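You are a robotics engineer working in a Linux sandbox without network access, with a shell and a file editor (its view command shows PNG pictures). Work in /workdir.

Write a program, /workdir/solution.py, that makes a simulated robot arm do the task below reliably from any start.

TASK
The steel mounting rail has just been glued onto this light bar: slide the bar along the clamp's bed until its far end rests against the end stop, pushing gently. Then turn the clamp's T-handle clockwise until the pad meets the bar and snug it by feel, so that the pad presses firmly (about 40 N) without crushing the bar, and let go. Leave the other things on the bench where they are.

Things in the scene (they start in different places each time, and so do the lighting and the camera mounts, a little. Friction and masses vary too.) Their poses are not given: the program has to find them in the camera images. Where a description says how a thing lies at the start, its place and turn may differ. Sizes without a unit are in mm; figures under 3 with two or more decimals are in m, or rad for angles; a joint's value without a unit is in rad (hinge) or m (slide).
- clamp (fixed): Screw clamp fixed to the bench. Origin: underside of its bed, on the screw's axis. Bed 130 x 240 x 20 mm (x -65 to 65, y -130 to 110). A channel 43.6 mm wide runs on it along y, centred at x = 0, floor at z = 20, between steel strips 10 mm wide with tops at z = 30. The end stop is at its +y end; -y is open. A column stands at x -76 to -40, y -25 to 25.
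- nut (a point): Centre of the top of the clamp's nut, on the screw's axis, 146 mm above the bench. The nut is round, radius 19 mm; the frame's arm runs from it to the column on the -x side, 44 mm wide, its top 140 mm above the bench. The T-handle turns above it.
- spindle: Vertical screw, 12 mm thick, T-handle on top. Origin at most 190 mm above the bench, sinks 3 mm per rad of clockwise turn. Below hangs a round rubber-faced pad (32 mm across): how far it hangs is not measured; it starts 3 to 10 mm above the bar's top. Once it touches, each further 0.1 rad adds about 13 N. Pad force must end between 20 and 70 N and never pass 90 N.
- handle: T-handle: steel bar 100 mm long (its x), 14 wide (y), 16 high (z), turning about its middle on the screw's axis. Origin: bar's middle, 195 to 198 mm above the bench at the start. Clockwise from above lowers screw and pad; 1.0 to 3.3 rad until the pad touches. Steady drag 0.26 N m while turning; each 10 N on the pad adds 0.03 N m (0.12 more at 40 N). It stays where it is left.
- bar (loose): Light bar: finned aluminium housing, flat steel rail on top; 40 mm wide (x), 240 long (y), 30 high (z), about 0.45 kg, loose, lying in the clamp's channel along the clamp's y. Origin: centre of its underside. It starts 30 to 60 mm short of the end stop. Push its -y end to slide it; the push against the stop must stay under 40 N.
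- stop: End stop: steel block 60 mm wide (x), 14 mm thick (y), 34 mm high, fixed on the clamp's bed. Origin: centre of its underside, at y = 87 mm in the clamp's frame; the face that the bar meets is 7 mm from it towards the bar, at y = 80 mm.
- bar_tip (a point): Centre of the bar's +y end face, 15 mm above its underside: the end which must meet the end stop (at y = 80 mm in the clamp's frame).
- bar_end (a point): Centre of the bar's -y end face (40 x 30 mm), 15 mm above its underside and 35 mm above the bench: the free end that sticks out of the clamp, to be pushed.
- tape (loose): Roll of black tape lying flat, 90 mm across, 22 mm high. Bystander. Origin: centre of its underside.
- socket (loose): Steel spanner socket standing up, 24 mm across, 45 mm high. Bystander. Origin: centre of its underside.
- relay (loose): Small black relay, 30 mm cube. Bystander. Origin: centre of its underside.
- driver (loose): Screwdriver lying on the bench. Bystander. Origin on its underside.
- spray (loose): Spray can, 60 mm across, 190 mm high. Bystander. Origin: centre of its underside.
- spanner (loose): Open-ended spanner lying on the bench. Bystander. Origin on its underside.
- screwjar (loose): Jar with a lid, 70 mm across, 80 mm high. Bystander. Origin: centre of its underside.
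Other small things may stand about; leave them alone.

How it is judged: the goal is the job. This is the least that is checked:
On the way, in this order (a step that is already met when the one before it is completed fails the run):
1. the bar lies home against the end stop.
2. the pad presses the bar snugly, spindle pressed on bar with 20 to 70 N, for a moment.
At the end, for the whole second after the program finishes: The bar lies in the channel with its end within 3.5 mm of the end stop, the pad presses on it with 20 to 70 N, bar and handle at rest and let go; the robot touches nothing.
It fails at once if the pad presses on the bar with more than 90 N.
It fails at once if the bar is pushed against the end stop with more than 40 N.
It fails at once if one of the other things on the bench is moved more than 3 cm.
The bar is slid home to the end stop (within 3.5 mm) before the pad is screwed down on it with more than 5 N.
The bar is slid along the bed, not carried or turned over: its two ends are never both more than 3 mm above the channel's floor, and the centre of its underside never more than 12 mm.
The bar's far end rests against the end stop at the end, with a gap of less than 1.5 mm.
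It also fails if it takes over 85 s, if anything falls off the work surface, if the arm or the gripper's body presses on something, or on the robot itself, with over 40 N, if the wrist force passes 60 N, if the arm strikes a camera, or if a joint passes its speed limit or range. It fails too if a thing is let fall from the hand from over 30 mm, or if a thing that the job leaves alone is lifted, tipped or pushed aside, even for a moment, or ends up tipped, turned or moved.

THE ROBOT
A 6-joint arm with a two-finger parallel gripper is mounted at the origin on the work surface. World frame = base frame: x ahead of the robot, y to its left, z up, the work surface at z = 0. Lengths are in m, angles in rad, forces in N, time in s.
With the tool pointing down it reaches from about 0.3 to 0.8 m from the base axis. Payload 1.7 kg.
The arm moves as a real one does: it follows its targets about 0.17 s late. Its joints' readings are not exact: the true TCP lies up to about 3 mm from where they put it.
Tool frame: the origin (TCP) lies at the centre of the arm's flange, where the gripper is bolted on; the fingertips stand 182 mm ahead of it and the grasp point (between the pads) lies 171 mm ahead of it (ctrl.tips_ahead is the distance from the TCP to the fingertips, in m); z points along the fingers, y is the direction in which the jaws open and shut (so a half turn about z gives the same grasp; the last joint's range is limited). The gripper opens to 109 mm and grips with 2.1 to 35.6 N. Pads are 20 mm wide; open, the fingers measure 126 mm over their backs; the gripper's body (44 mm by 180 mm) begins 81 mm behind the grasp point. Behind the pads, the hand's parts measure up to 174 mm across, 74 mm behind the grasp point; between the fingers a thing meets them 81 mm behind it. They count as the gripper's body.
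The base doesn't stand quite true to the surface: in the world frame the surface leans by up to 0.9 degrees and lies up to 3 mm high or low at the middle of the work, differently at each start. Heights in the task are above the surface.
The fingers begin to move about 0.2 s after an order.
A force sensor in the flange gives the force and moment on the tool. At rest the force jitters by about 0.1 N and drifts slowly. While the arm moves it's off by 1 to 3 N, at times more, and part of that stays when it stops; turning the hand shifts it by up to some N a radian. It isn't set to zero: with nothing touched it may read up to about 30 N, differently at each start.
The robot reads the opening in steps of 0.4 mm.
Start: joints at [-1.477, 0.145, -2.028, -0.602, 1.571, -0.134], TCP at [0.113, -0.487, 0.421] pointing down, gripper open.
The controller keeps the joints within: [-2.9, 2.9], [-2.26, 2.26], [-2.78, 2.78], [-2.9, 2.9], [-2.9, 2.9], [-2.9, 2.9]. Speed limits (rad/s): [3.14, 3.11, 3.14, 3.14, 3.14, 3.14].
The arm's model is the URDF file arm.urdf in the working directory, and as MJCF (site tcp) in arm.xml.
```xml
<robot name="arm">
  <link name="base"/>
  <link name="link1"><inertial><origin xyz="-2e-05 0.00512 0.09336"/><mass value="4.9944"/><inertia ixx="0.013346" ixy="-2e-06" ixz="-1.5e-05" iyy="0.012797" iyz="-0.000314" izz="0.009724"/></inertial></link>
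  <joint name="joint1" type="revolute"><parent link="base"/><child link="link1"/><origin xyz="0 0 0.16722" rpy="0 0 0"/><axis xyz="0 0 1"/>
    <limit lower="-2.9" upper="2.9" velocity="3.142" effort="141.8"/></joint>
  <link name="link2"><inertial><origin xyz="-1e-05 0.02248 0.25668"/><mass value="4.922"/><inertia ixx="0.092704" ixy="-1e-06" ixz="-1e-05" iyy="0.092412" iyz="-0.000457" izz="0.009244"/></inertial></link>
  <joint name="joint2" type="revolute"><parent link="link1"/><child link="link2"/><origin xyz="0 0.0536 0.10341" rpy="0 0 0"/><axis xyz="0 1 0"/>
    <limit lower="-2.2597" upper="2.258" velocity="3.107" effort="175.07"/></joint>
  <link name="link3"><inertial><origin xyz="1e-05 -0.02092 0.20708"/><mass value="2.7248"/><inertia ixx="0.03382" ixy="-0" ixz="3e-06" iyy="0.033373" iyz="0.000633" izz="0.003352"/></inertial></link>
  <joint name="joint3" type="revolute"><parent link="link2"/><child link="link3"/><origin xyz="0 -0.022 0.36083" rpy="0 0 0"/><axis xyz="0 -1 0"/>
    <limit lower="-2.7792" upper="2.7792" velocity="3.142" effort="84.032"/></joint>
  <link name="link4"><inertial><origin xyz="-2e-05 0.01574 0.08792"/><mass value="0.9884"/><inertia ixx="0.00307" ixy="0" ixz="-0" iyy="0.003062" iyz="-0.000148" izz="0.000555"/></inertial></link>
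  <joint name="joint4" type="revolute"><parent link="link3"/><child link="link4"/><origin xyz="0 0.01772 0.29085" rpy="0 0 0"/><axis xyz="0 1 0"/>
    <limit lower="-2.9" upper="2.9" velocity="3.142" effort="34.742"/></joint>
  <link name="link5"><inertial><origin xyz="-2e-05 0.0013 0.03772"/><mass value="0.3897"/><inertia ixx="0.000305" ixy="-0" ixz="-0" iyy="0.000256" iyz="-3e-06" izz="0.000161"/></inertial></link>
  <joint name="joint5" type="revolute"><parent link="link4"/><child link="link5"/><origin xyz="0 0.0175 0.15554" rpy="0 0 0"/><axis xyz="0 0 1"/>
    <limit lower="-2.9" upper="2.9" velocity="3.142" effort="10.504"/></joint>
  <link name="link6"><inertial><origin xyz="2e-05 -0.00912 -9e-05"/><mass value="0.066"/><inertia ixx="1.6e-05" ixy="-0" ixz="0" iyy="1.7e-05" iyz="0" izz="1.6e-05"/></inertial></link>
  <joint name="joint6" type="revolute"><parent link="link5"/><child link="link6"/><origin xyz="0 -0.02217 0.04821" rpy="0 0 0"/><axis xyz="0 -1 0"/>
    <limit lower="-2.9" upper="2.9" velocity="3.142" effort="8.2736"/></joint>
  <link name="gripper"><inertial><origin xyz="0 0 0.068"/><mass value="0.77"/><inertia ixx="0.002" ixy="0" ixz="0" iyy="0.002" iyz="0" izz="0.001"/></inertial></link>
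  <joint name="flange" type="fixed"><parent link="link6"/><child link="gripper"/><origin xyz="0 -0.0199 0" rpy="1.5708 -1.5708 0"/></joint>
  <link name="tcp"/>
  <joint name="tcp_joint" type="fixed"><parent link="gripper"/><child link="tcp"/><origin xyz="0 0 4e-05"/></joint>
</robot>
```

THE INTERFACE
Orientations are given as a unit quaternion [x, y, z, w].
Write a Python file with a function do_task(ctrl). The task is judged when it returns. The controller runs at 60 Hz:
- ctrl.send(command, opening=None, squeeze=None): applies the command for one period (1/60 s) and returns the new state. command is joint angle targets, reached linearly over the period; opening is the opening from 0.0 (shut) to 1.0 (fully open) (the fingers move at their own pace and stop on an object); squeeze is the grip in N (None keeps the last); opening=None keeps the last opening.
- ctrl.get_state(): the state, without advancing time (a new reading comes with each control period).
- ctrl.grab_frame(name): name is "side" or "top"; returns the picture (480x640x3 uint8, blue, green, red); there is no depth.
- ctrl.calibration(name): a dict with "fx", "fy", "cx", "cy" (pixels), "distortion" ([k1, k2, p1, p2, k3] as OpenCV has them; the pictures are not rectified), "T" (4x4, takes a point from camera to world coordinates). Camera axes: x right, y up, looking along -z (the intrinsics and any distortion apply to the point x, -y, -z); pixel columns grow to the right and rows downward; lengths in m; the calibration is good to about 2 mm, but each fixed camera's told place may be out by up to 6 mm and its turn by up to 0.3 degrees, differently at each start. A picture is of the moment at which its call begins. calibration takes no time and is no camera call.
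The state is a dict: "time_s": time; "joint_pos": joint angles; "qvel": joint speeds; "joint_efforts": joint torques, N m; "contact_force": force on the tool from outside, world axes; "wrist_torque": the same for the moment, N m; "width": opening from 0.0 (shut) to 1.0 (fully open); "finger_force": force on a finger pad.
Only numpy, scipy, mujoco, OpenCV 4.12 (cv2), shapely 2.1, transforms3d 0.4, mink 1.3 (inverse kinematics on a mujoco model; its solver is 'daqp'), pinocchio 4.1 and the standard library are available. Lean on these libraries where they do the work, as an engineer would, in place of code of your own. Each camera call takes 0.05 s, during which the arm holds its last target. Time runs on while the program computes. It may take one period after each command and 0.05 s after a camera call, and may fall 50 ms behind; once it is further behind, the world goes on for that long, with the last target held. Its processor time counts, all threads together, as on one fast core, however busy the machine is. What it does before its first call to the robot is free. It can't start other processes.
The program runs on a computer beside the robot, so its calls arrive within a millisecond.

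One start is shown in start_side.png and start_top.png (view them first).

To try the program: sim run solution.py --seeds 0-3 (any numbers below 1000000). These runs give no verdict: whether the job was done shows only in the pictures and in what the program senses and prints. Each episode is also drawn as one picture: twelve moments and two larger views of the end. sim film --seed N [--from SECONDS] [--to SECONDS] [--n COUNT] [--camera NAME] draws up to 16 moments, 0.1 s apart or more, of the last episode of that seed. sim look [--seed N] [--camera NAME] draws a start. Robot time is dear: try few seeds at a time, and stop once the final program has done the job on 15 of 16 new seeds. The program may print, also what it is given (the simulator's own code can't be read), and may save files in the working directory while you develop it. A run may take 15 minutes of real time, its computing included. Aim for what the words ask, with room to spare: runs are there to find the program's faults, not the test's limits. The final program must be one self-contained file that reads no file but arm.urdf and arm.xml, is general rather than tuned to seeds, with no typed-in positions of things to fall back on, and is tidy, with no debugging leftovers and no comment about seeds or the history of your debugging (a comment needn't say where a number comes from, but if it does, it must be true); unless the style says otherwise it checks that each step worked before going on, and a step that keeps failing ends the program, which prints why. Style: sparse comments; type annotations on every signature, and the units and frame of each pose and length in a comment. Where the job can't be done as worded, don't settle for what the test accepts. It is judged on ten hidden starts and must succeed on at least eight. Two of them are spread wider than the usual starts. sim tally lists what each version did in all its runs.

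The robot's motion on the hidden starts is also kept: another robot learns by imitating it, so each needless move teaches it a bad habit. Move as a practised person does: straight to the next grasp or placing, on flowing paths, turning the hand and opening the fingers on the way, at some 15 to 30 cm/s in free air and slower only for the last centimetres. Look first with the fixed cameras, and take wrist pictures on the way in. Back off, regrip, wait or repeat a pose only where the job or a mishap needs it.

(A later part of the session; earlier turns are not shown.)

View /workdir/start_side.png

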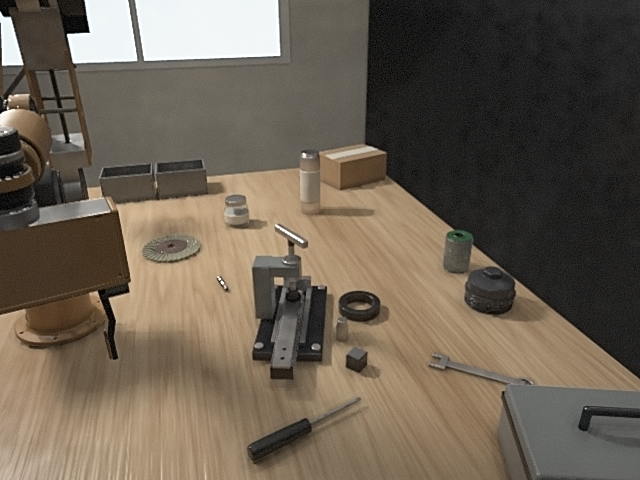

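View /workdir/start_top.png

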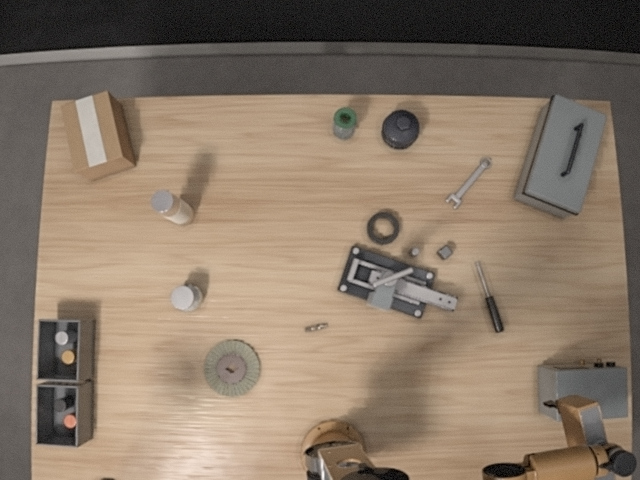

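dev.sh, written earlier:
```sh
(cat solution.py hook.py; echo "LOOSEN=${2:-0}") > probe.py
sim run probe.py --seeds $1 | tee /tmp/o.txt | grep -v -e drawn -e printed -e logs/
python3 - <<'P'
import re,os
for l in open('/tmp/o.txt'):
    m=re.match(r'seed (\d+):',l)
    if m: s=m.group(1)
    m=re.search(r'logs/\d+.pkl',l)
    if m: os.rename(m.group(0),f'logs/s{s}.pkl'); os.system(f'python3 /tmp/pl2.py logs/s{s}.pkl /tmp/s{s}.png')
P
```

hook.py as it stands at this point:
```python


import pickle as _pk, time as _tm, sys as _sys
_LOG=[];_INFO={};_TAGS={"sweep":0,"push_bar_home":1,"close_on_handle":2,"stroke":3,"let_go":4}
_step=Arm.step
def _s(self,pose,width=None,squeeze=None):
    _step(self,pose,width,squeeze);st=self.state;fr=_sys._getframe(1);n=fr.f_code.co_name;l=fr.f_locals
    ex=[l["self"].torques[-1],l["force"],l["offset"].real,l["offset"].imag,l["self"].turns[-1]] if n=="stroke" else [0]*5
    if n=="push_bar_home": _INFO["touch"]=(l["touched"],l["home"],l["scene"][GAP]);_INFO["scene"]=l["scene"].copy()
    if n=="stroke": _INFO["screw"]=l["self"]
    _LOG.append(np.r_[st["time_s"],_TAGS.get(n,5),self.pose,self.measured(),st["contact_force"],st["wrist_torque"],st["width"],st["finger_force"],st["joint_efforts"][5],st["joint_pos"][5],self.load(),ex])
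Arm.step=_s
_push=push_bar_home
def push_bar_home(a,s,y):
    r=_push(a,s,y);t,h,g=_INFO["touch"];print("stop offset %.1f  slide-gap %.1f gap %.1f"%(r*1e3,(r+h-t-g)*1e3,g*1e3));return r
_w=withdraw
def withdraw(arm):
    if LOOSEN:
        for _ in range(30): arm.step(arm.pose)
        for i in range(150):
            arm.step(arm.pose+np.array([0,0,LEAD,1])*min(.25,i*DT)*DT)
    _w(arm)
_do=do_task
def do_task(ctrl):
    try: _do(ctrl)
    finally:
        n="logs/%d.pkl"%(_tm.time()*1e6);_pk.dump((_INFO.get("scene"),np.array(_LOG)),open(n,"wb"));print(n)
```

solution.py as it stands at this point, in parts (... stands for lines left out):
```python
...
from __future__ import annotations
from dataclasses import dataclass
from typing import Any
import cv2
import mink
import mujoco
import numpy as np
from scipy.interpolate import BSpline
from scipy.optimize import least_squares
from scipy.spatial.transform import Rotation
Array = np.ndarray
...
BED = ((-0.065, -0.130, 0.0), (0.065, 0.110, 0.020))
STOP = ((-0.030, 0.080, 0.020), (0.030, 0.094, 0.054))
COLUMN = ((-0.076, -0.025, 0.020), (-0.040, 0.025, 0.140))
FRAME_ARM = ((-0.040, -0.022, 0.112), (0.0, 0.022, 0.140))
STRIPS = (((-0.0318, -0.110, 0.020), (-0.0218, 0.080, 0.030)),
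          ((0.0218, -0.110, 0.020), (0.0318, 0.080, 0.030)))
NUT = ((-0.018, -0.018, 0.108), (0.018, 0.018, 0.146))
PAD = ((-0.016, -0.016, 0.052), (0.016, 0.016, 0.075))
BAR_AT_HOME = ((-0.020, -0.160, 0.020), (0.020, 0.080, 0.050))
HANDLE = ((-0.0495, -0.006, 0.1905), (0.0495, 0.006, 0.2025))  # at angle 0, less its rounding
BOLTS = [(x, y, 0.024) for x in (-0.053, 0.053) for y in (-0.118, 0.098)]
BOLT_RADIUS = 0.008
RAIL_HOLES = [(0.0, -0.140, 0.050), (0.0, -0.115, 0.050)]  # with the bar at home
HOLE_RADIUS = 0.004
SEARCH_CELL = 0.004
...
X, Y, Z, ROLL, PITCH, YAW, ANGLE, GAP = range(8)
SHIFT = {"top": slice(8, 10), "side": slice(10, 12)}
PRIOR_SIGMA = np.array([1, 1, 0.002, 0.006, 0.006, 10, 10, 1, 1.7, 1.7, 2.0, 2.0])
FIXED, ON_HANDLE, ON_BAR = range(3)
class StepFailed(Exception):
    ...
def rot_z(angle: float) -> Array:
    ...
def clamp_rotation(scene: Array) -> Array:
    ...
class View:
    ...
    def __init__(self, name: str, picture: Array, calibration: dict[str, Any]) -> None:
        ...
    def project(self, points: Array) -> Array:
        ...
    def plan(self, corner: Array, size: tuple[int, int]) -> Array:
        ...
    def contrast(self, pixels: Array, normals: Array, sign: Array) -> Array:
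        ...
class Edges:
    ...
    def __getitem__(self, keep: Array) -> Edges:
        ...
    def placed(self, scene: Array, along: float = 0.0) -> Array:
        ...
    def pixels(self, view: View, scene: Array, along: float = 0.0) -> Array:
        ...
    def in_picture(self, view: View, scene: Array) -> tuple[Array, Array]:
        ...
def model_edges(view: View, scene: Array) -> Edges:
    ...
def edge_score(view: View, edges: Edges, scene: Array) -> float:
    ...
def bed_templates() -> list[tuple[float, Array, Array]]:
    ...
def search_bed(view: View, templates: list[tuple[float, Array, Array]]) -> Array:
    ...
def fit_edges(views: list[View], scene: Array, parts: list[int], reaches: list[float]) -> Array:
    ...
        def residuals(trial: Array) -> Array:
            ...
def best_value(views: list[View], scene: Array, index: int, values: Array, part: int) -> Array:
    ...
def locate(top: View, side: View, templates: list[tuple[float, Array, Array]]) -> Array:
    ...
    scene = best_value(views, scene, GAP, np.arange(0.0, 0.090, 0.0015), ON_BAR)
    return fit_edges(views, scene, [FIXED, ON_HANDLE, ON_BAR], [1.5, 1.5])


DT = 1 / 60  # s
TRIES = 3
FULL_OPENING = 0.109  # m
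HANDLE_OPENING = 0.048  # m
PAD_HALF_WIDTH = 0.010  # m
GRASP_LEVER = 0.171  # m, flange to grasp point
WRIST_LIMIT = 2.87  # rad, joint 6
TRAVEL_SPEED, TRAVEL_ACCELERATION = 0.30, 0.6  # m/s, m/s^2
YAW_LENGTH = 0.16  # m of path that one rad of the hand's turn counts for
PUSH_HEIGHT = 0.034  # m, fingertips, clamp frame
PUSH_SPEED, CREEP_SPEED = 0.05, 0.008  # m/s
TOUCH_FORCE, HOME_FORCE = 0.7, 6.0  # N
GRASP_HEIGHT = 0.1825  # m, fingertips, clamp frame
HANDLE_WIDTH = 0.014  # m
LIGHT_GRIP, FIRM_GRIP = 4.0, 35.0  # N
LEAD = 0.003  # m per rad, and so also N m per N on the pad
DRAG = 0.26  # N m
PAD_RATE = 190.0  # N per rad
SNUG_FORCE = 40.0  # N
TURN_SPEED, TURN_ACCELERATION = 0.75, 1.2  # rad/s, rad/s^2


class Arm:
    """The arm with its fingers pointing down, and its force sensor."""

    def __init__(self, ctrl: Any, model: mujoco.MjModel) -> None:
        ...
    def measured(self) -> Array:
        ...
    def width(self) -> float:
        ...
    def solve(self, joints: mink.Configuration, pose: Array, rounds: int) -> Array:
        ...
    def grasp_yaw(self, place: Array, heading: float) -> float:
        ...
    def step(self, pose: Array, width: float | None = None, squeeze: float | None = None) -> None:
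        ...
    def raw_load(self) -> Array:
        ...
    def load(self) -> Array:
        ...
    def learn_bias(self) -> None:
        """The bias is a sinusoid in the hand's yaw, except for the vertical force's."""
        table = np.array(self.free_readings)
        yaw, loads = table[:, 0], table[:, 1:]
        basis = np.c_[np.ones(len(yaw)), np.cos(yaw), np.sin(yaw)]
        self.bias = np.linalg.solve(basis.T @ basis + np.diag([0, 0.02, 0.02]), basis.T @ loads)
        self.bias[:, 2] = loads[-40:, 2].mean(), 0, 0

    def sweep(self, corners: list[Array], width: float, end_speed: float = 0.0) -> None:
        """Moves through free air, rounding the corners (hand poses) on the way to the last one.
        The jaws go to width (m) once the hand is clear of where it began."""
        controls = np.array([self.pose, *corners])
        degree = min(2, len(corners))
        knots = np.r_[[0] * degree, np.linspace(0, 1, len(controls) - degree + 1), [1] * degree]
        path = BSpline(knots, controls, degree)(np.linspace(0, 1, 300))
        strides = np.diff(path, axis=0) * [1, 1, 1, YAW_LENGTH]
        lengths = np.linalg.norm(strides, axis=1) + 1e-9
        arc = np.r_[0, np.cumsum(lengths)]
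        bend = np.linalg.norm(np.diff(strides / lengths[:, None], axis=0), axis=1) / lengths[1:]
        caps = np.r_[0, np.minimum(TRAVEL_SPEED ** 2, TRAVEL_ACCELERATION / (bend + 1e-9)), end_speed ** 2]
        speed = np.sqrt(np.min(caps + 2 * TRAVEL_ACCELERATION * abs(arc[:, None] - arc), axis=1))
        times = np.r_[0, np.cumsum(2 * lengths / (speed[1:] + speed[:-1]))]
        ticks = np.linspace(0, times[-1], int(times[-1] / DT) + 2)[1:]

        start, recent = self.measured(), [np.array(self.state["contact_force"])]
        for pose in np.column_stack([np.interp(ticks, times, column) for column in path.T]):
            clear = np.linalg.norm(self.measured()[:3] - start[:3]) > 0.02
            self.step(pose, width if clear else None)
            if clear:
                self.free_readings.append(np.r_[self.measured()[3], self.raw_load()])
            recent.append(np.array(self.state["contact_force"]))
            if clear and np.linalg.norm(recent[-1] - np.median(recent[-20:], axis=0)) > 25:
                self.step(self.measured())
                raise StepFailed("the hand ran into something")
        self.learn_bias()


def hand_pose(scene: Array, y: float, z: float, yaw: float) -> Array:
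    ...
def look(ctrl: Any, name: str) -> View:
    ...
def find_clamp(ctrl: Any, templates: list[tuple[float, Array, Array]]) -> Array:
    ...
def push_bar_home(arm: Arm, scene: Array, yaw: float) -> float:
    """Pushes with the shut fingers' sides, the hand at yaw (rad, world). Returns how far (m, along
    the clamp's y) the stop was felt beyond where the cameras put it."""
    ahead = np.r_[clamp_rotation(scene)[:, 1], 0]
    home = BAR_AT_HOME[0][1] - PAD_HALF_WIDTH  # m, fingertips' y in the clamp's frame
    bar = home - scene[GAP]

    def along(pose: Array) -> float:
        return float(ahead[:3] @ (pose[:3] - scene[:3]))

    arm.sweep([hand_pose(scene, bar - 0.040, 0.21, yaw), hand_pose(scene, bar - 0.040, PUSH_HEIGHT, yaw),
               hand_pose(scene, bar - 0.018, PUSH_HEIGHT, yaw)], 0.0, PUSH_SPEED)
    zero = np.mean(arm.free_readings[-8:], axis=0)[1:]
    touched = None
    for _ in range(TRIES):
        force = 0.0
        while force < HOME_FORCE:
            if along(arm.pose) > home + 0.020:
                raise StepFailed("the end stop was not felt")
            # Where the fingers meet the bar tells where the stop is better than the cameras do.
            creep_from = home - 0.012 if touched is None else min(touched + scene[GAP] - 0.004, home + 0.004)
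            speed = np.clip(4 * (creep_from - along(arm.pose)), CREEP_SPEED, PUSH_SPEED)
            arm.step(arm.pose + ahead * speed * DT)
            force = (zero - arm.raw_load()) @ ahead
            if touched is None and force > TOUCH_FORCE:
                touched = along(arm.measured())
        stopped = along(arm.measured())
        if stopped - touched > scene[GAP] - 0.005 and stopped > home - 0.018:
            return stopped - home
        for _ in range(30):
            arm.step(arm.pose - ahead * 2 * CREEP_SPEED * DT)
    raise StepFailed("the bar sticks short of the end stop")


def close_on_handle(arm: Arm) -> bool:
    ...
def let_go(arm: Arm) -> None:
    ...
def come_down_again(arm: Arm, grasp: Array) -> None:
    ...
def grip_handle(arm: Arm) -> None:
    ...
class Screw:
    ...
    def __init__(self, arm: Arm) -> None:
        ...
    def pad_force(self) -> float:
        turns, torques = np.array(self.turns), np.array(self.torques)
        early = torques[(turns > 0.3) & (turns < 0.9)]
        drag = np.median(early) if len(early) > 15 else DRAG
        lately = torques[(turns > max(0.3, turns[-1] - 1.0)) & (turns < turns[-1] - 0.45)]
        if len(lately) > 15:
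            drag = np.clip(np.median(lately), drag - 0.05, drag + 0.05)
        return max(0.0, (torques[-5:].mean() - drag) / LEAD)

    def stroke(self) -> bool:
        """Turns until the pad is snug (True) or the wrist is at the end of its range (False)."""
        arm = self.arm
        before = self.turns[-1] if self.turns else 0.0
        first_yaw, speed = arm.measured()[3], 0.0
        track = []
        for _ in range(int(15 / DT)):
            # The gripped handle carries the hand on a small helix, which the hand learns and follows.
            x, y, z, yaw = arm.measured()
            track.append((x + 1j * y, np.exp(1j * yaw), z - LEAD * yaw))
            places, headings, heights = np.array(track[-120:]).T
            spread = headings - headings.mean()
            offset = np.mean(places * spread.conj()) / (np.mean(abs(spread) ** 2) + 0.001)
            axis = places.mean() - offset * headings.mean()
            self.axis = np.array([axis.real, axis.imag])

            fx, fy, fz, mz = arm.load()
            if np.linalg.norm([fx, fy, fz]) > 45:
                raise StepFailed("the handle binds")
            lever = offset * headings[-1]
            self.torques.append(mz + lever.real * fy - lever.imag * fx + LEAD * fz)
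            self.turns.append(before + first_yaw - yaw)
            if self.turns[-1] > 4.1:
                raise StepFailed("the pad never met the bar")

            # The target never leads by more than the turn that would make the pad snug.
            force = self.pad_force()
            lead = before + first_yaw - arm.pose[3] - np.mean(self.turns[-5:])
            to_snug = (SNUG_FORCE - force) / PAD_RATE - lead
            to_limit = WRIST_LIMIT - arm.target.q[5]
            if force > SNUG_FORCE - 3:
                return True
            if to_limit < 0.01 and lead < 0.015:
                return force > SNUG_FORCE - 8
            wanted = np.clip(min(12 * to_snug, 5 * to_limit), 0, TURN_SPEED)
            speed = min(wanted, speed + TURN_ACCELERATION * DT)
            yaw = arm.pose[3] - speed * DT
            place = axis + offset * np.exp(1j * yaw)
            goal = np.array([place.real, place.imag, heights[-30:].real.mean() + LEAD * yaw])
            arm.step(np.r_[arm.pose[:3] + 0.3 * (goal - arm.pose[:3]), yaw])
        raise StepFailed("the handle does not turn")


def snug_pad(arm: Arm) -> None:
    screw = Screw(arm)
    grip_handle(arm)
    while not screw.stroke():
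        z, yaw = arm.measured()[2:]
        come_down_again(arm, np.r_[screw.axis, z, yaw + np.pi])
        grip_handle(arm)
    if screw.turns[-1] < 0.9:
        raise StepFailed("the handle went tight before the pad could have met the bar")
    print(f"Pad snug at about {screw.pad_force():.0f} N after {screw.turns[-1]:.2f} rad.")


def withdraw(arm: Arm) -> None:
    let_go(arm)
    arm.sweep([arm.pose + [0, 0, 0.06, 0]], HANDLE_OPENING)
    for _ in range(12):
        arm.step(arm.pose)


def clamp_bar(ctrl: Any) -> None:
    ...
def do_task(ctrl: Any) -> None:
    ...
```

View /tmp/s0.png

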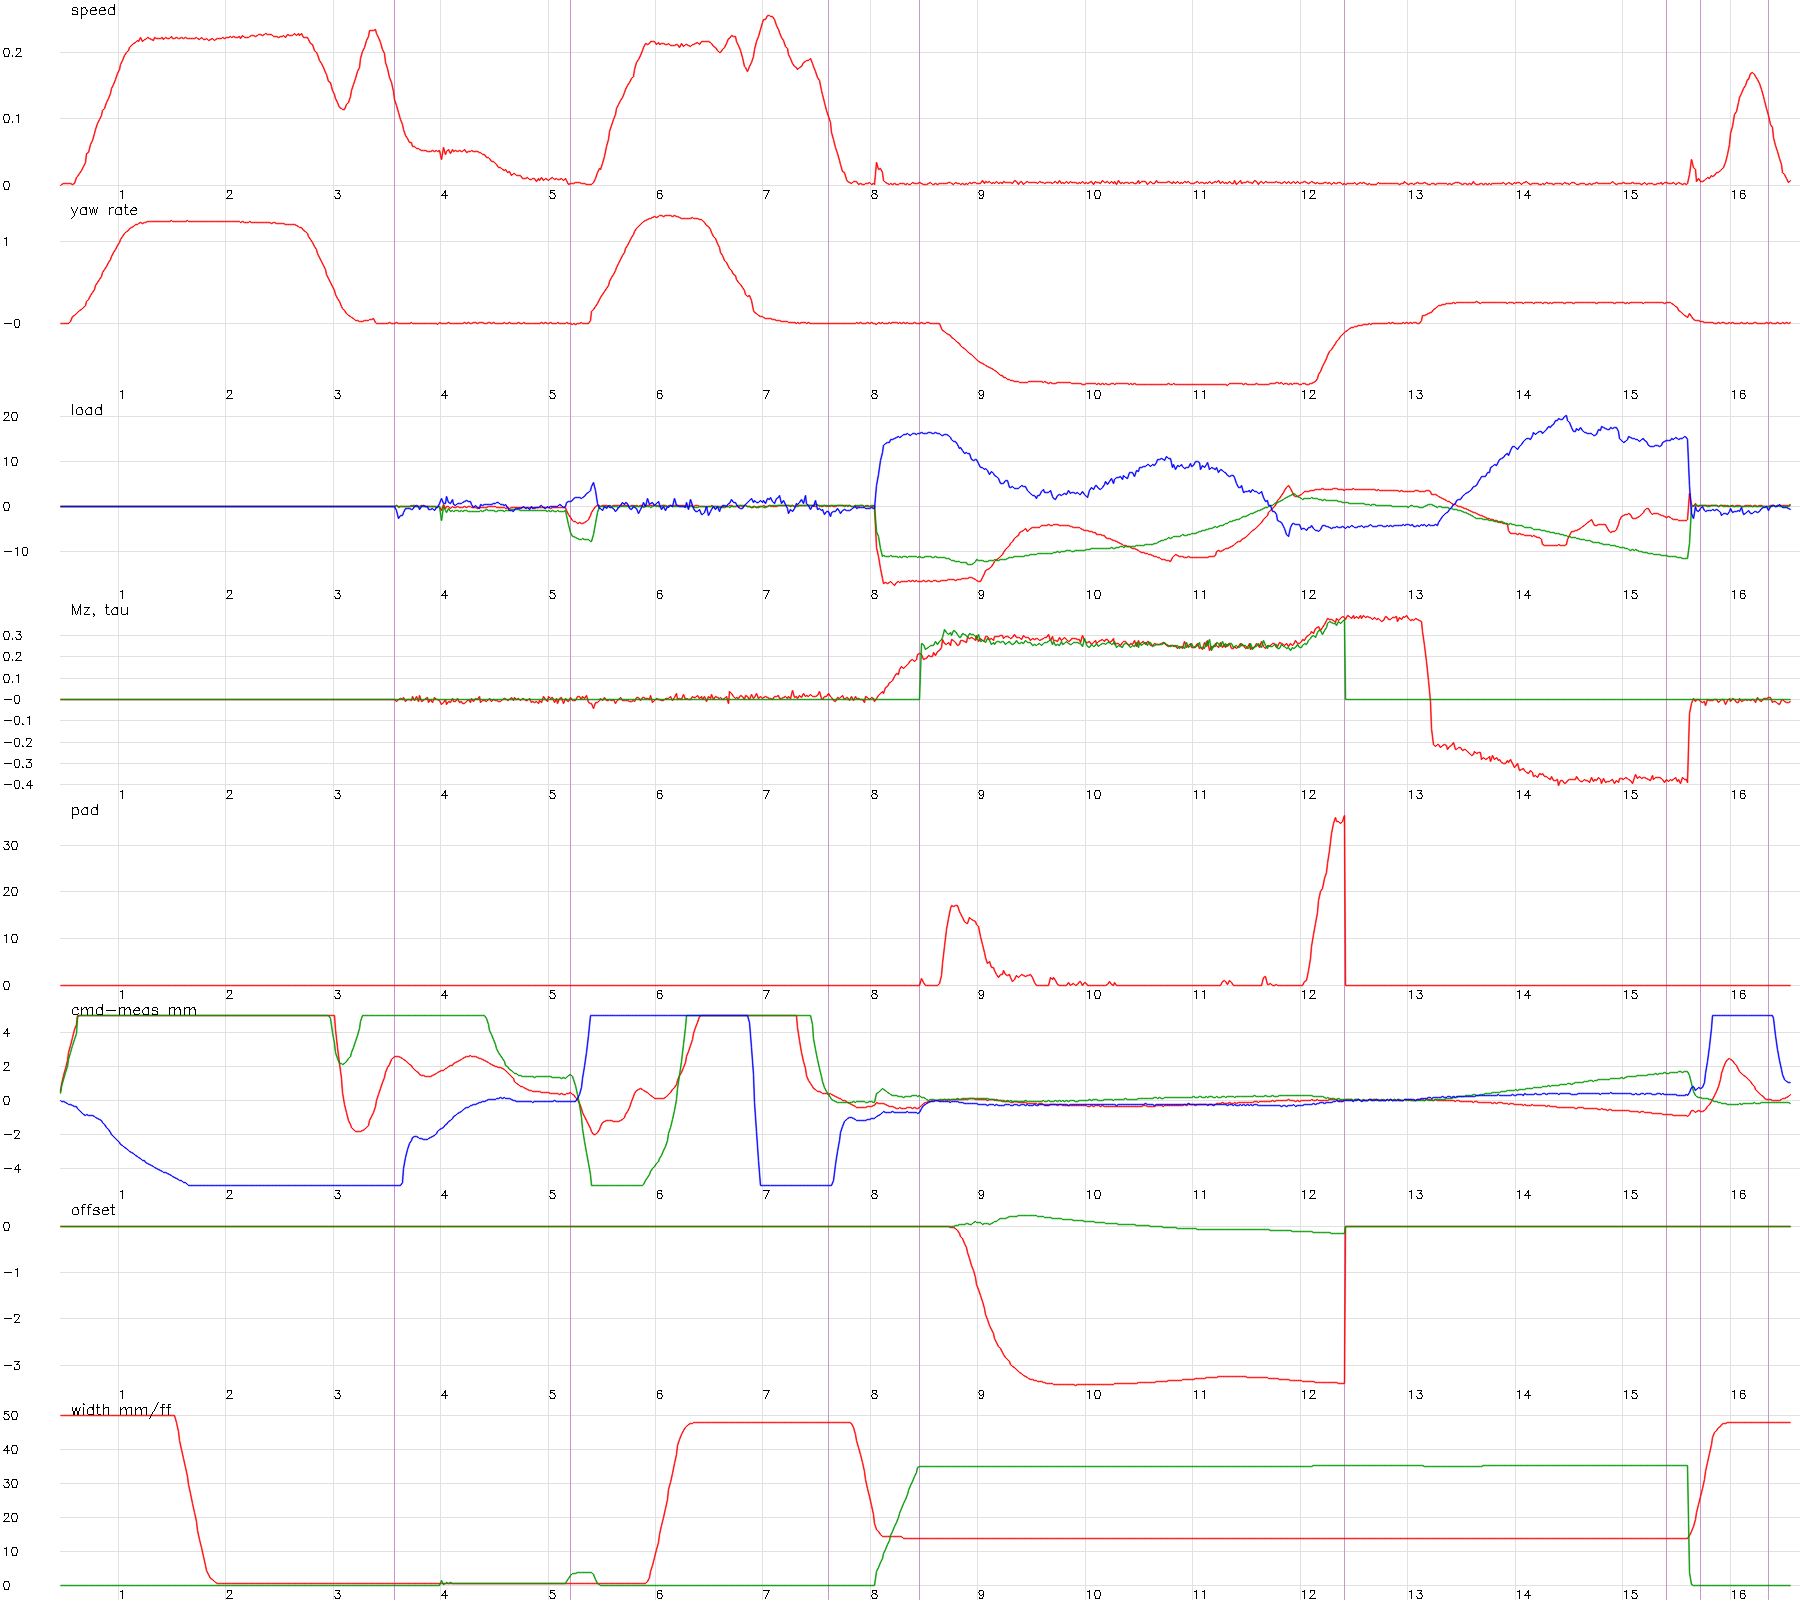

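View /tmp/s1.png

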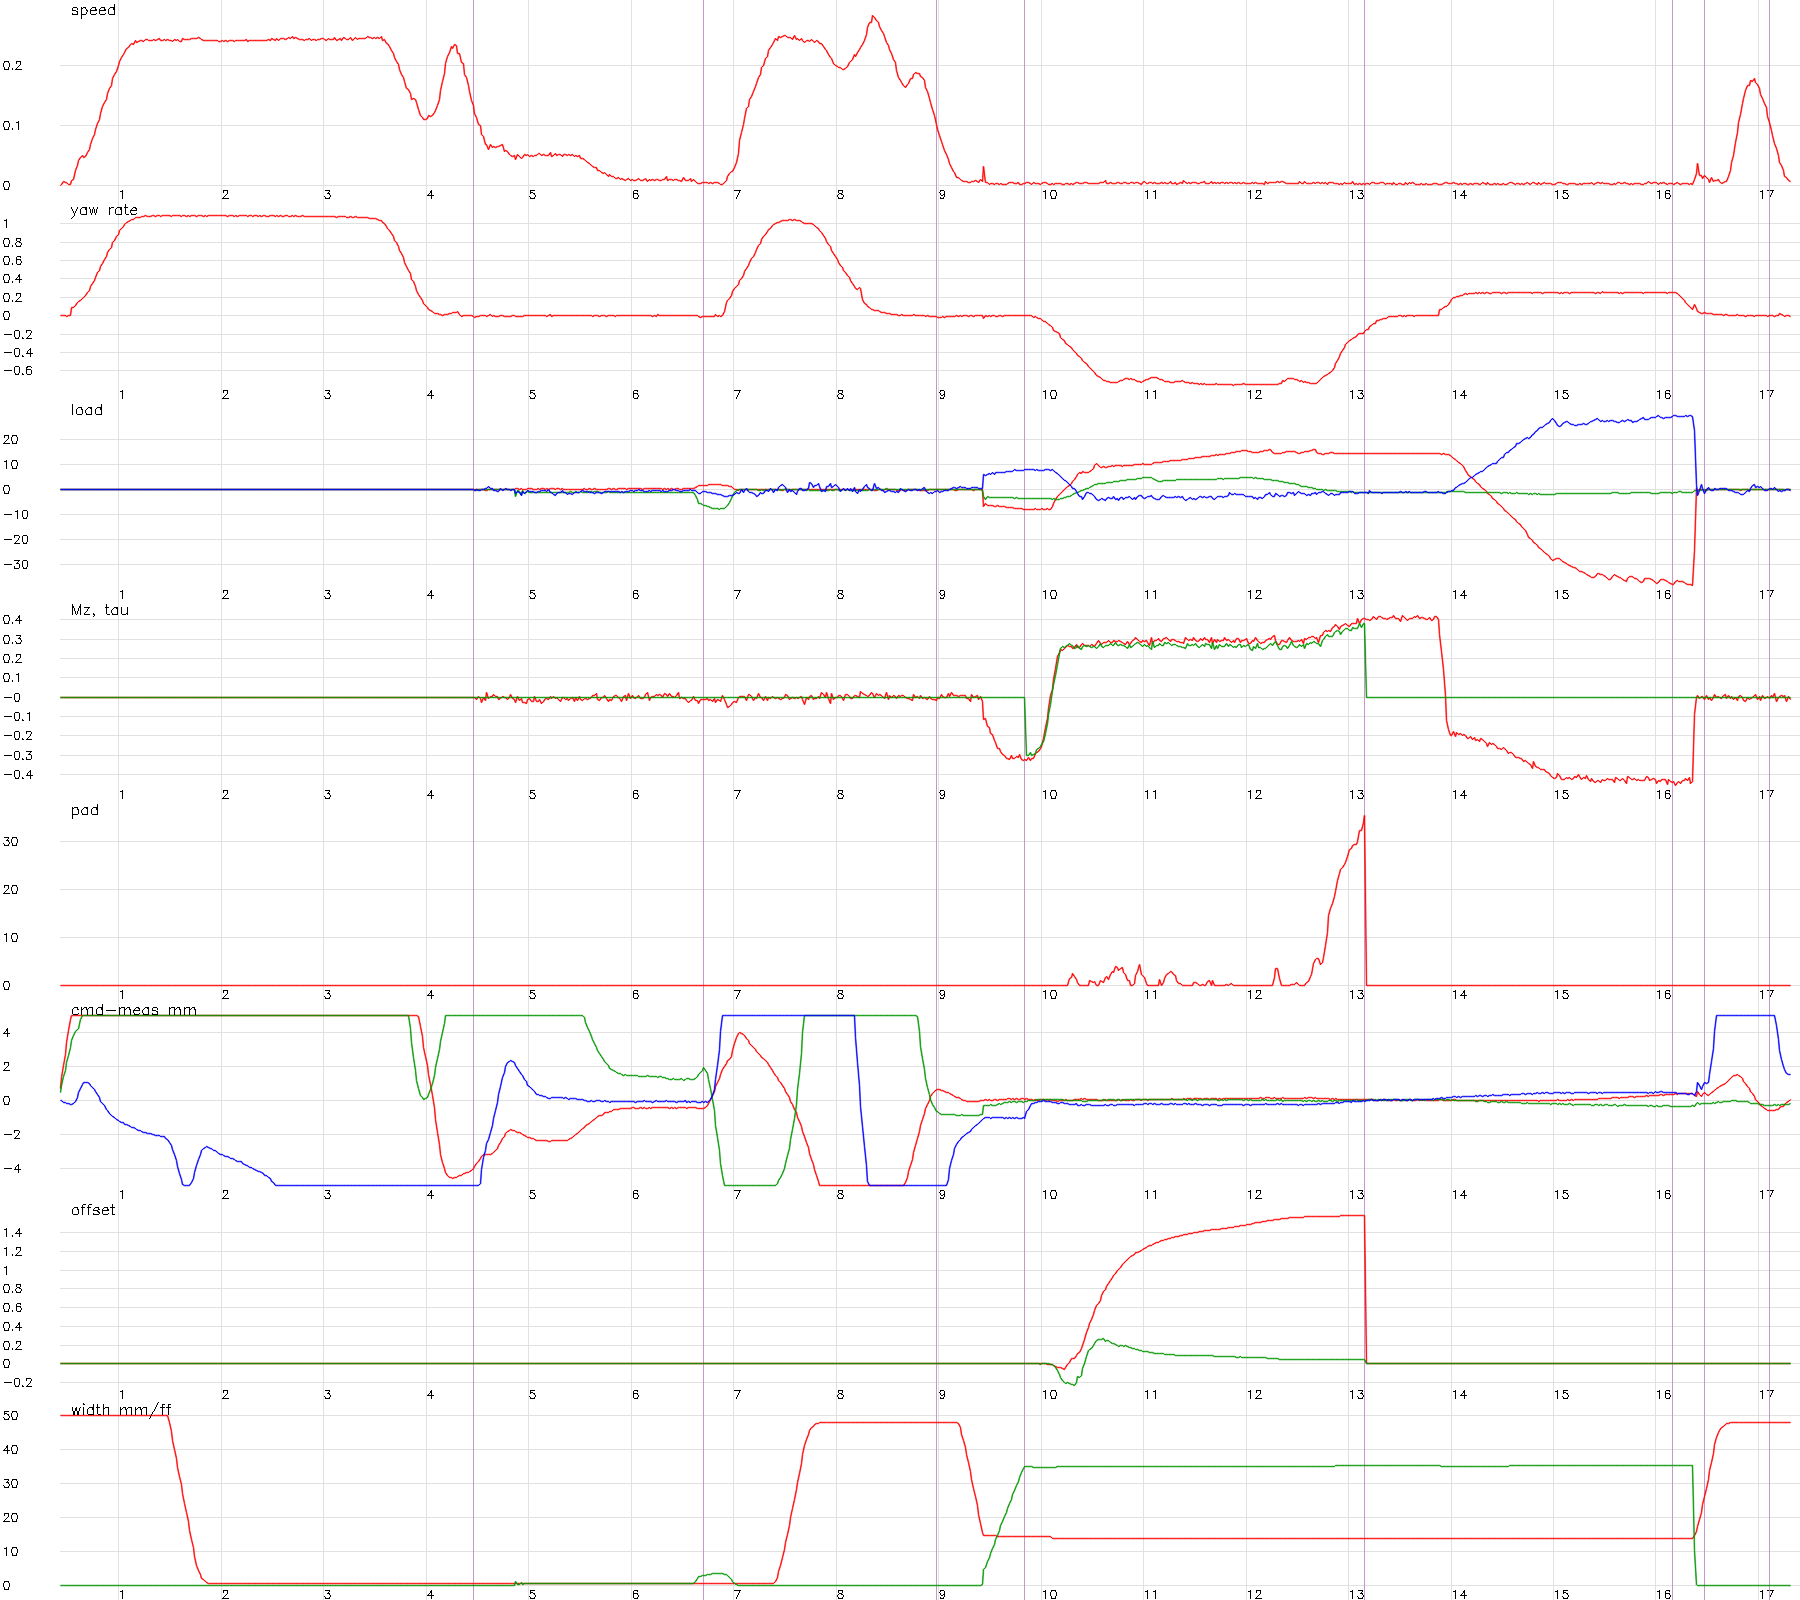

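```bash
cd /workdir; cat > /tmp/an2.py <<'E'
import sys,pickle,numpy as np
for s in (0,1):
    sc,L=pickle.load(open(f'logs/s{s}.pkl','rb'));i=np.nonzero(L[:,1]==3)[0][-1];e=L[i,26]+1j*L[i,27]
    lev=e*np.exp(1j*L[:,9]);tau=L[:,23]+lev.real*L[:,21]-lev.imag*L[:,20]+.003*L[:,22];w=np.gradient(L[:,9])*60
    m=np.isin(L[:,1],(3,5));end=L[m,9].min();th=L[:,9]-end
    print(s,'rest',tau[i+15:i+30].mean(),'at exit',th[i])
    for a in np.arange(0,.55,.035):
        k=m&(th>=a)&(th<a+.035);u=tau[k&(w<-.05)].mean();d=tau[k&(w>.1)].mean()
        print('%.3f tighten %.3f loosen %.3f  mean %.3f half %.3f'%(a+.017,u,d,(u+d)/2,(u-d)/2))
E
python3 /tmp/an2.py 2>/dev/null
```

```text
0 rest 0.3684285958423279 at exit 0.010730520074567096
0.017 tighten 0.365 loosen -0.128  mean 0.119 half 0.247
0.052 tighten 0.348 loosen -0.220  mean 0.064 half 0.284
0.087 tighten 0.317 loosen -0.230  mean 0.043 half 0.273
0.122 tighten 0.302 loosen -0.238  mean 0.032 half 0.270
0.157 tighten 0.285 loosen -0.248  mean 0.018 half 0.266
0.192 tighten 0.259 loosen -0.262  mean -0.001 half 0.260
0.227 tighten 0.249 loosen -0.288  mean -0.020 half 0.269
0.262 tighten 0.240 loosen -0.302  mean -0.031 half 0.271
0.297 tighten 0.241 loosen -0.320  mean -0.040 half 0.280
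0.332 tighten 0.245 loosen -0.313  mean -0.034 half 0.279
0.367 tighten 0.245 loosen -0.316  mean -0.035 half 0.280
0.402 tighten 0.256 loosen -0.314  mean -0.029 half 0.285
0.437 tighten 0.246 loosen -0.314  mean -0.034 half 0.280
0.472 tighten 0.264 loosen -0.305  mean -0.020 half 0.284
0.507 tighten 0.254 loosen -0.304  mean -0.025 half 0.279
0.542 tighten 0.243 loosen -0.308  mean -0.033 half 0.276
1 rest 0.38555979113323996 at exit 0.017720485097600713
0.017 tighten 0.377 loosen -0.178  mean 0.100 half 0.277
0.052 tighten 0.353 loosen -0.203  mean 0.075 half 0.278
0.087 tighten 0.339 loosen -0.206  mean 0.066 half 0.273
0.122 tighten 0.324 loosen -0.215  mean 0.055 half 0.270
0.157 tighten 0.315 loosen -0.231  mean 0.042 half 0.273
0.192 tighten 0.283 loosen -0.250  mean 0.017 half 0.266
0.227 tighten 0.279 loosen -0.264  mean 0.008 half 0.271
0.262 tighten 0.281 loosen -0.290  mean -0.005 half 0.285
0.297 tighten 0.266 loosen -0.294  mean -0.014 half 0.280
0.332 tighten 0.267 loosen -0.288  mean -0.010 half 0.277
0.367 tighten 0.260 loosen -0.297  mean -0.019 half 0.278
0.402 tighten 0.272 loosen -0.289  mean -0.008 half 0.281
0.437 tighten 0.259 loosen -0.286  mean -0.014 half 0.272
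0.472 tighten 0.250 loosen -0.284  mean -0.017 half 0.267
0.507 tighten 0.278 loosen -0.285  mean -0.003 half 0.281
0.542 tighten 0.275 loosen -0.291  mean -0.008 half 0.283
```

```bash
cd /workdir; python3 - <<'E'
s=open('solution.py').read()
def rep(a,b):
    global s
    assert s.count(a)==1,a
    s=s.replace(a,b)
rep("PAD_RATE = 190.0  # N per rad\n","PAD_RATE = 160.0  # N per rad\nFREE_TURN = 0.7  # rad, well short of where the pad can first touch\nGIVE = 0.00005  # m per N: the hand yields to the handle\n")
rep("HANDLE_OPENING = 0.048","HANDLE_OPENING = 0.045")
rep("width: float, end_speed: float = 0.0) -> None:","width: float, degree: int = 2, end_speed: float = 0.0) -> None:")
rep("        degree = min(2, len(corners))\n","")
rep("""bar - 0.040, 0.21, yaw), hand_pose(scene, bar - 0.040, PUSH_HEIGHT, yaw),
               hand_pose(scene, bar - 0.018, PUSH_HEIGHT, yaw)], 0.0, PUSH_SPEED)""","""bar - 0.045, 0.26, yaw), hand_pose(scene, bar - 0.045, PUSH_HEIGHT, yaw),
               hand_pose(scene, bar - 0.020, PUSH_HEIGHT, yaw)], 0.0, degree=3, end_speed=PUSH_SPEED)""")
rep("0.06, 0]], HANDLE_OPENING)","0.06, 0]], HANDLE_OPENING, degree=1)")
rep("""        early = torques""","""        if turns[-1] < FREE_TURN:
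            return 0.0
        early = torques""")
rep("""        drag = np.median(early) if len(early) > 15 else DRAG
        lately = torques[(turns > max(0.3, turns[-1] - 1.0)) & (turns < turns[-1] - 0.45)]
        if len(lately) > 15:
            drag = np.clip(np.median(lately), drag - 0.05, drag + 0.05)
""","""        drag = np.median(early)
        lately = torques[(turns > max(0.3, turns[-1] - 1.0)) & (turns < turns[-1] - 0.45)]
        if len(lately) > 15:
            drag = np.clip(np.median(lately), drag - 0.05, drag + 0.05)
""")
rep("DRAG = 0.26  # N m\n","BINDING_TORQUE = 0.55  # N m\n")
rep("""            if np.linalg.norm([fx, fy, fz]) > 45:
                raise StepFailed("the handle binds")
""","")
rep("""            if self.turns[-1] > 4.1:""","""            if np.linalg.norm([fx, fy, fz]) > 50 or self.torques[-1] > BINDING_TORQUE:
                raise StepFailed("the handle binds")
            if self.turns[-1] > 4.1:""")
rep("""            arm.step(np.r_[arm.pose[:3] + 0.3 * (goal""","""            goal += GIVE * np.array([fx, fy, fz])
            arm.step(np.r_[arm.pose[:3] + 0.2 * (goal""")
rep("""    if screw.turns[-1] < 0.9:
        raise StepFailed("the handle went tight before the pad could have met the bar")
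""","")
open('solution.py','w').write(s)
E
sed -i 's/^_w=withdraw/_w=withdraw/; s/^def withdraw(arm):/def withdraw(arm):\n    L=np.array(_LOG);m=L[:,1]==3\n    if m.any(): print("turn maxF %.1f offset %.1f,%.1f drag %.3f strokes %d | close maxF %.1f | push maxF %.1f"%(np.linalg.norm(L[m,20:23],axis=1).max(),L[m,26][-1]*1e3,L[m,27][-1]*1e3,np.median(L[m,24]),(np.diff(m*1)==1).sum(),np.linalg.norm(L[L[:,1]==2,20:23],axis=1).max(),np.linalg.norm(L[np.argmax(L[:,1]==1):np.argmax(L[:,1]==2),20:22],axis=1).max()))/' hook.py
bash dev.sh 0-0; bash dev.sh 7-8; bash dev.sh 20-20;  bash dev.sh 22-22
```

```text
seed 0: ran (14.57 s, 0.34 s of it while the program computed)
  peaks (forces smoothed over 0.04 s; joint_speed as a share of its limit): {'wrist_N': 24.14, 'joint_speed': 0.41}
    stop offset -7.7  slide-gap -2.9 gap 35.3
    Pad snug at about 38 N after 2.49 rad.
    turn maxF 25.5 offset -3.4,-0.1 drag 0.260 strokes 1 | close maxF 25.5 | push maxF 8.6
1 run
seed 7: ran (16.4 s, 0.33 s of it while the program computed)
  peaks (forces smoothed over 0.04 s; joint_speed as a share of its limit): {'wrist_N': 14.75, 'joint_speed': 0.41}
    stop offset -4.0  slide-gap -3.3 gap 36.8
    Pad snug at about 37 N after 3.28 rad.
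    turn maxF 15.7 offset -1.1,-0.1 drag 0.255 strokes 1 | close maxF 15.3 | push maxF 8.7
seed 8: ran (16.34 s, 0.31 s of it while the program computed)
  peaks (forces smoothed over 0.04 s; joint_speed as a share of its limit): {'wrist_N': 13.12, 'joint_speed': 0.41}
    stop offset 2.1  slide-gap -1.3 gap 49.3
    Pad snug at about 38 N after 3.00 rad.
    turn maxF 15.2 offset 0.9,-0.0 drag 0.260 strokes 1 | close maxF 13.2 | push maxF 8.8
2 run
seed 20: ran (15.19 s, 0.34 s of it while the program computed)
  peaks (forces smoothed over 0.04 s; joint_speed as a share of its limit): {'wrist_N': 22.2, 'joint_speed': 0.4}
    stop offset -1.5  slide-gap -1.3 gap 58.5
    Pad snug at about 38 N after 2.57 rad.
    turn maxF 23.1 offset 4.1,0.1 drag 0.267 strokes 1 | close maxF 14.9 | push maxF 8.0
1 run
seed 22: ran (14.57 s, 0.4 s of it while the program computed)
  peaks (forces smoothed over 0.04 s; joint_speed as a share of its limit): {'wrist_N': 11.52, 'joint_speed': 0.42}
    stop offset -3.2  slide-gap -2.7 gap 32.3
    Pad snug at about 38 N after 2.52 rad.
    turn maxF 12.1 offset 0.6,0.0 drag 0.278 strokes 1 | close maxF 11.6 | push maxF 8.2
1 run
```

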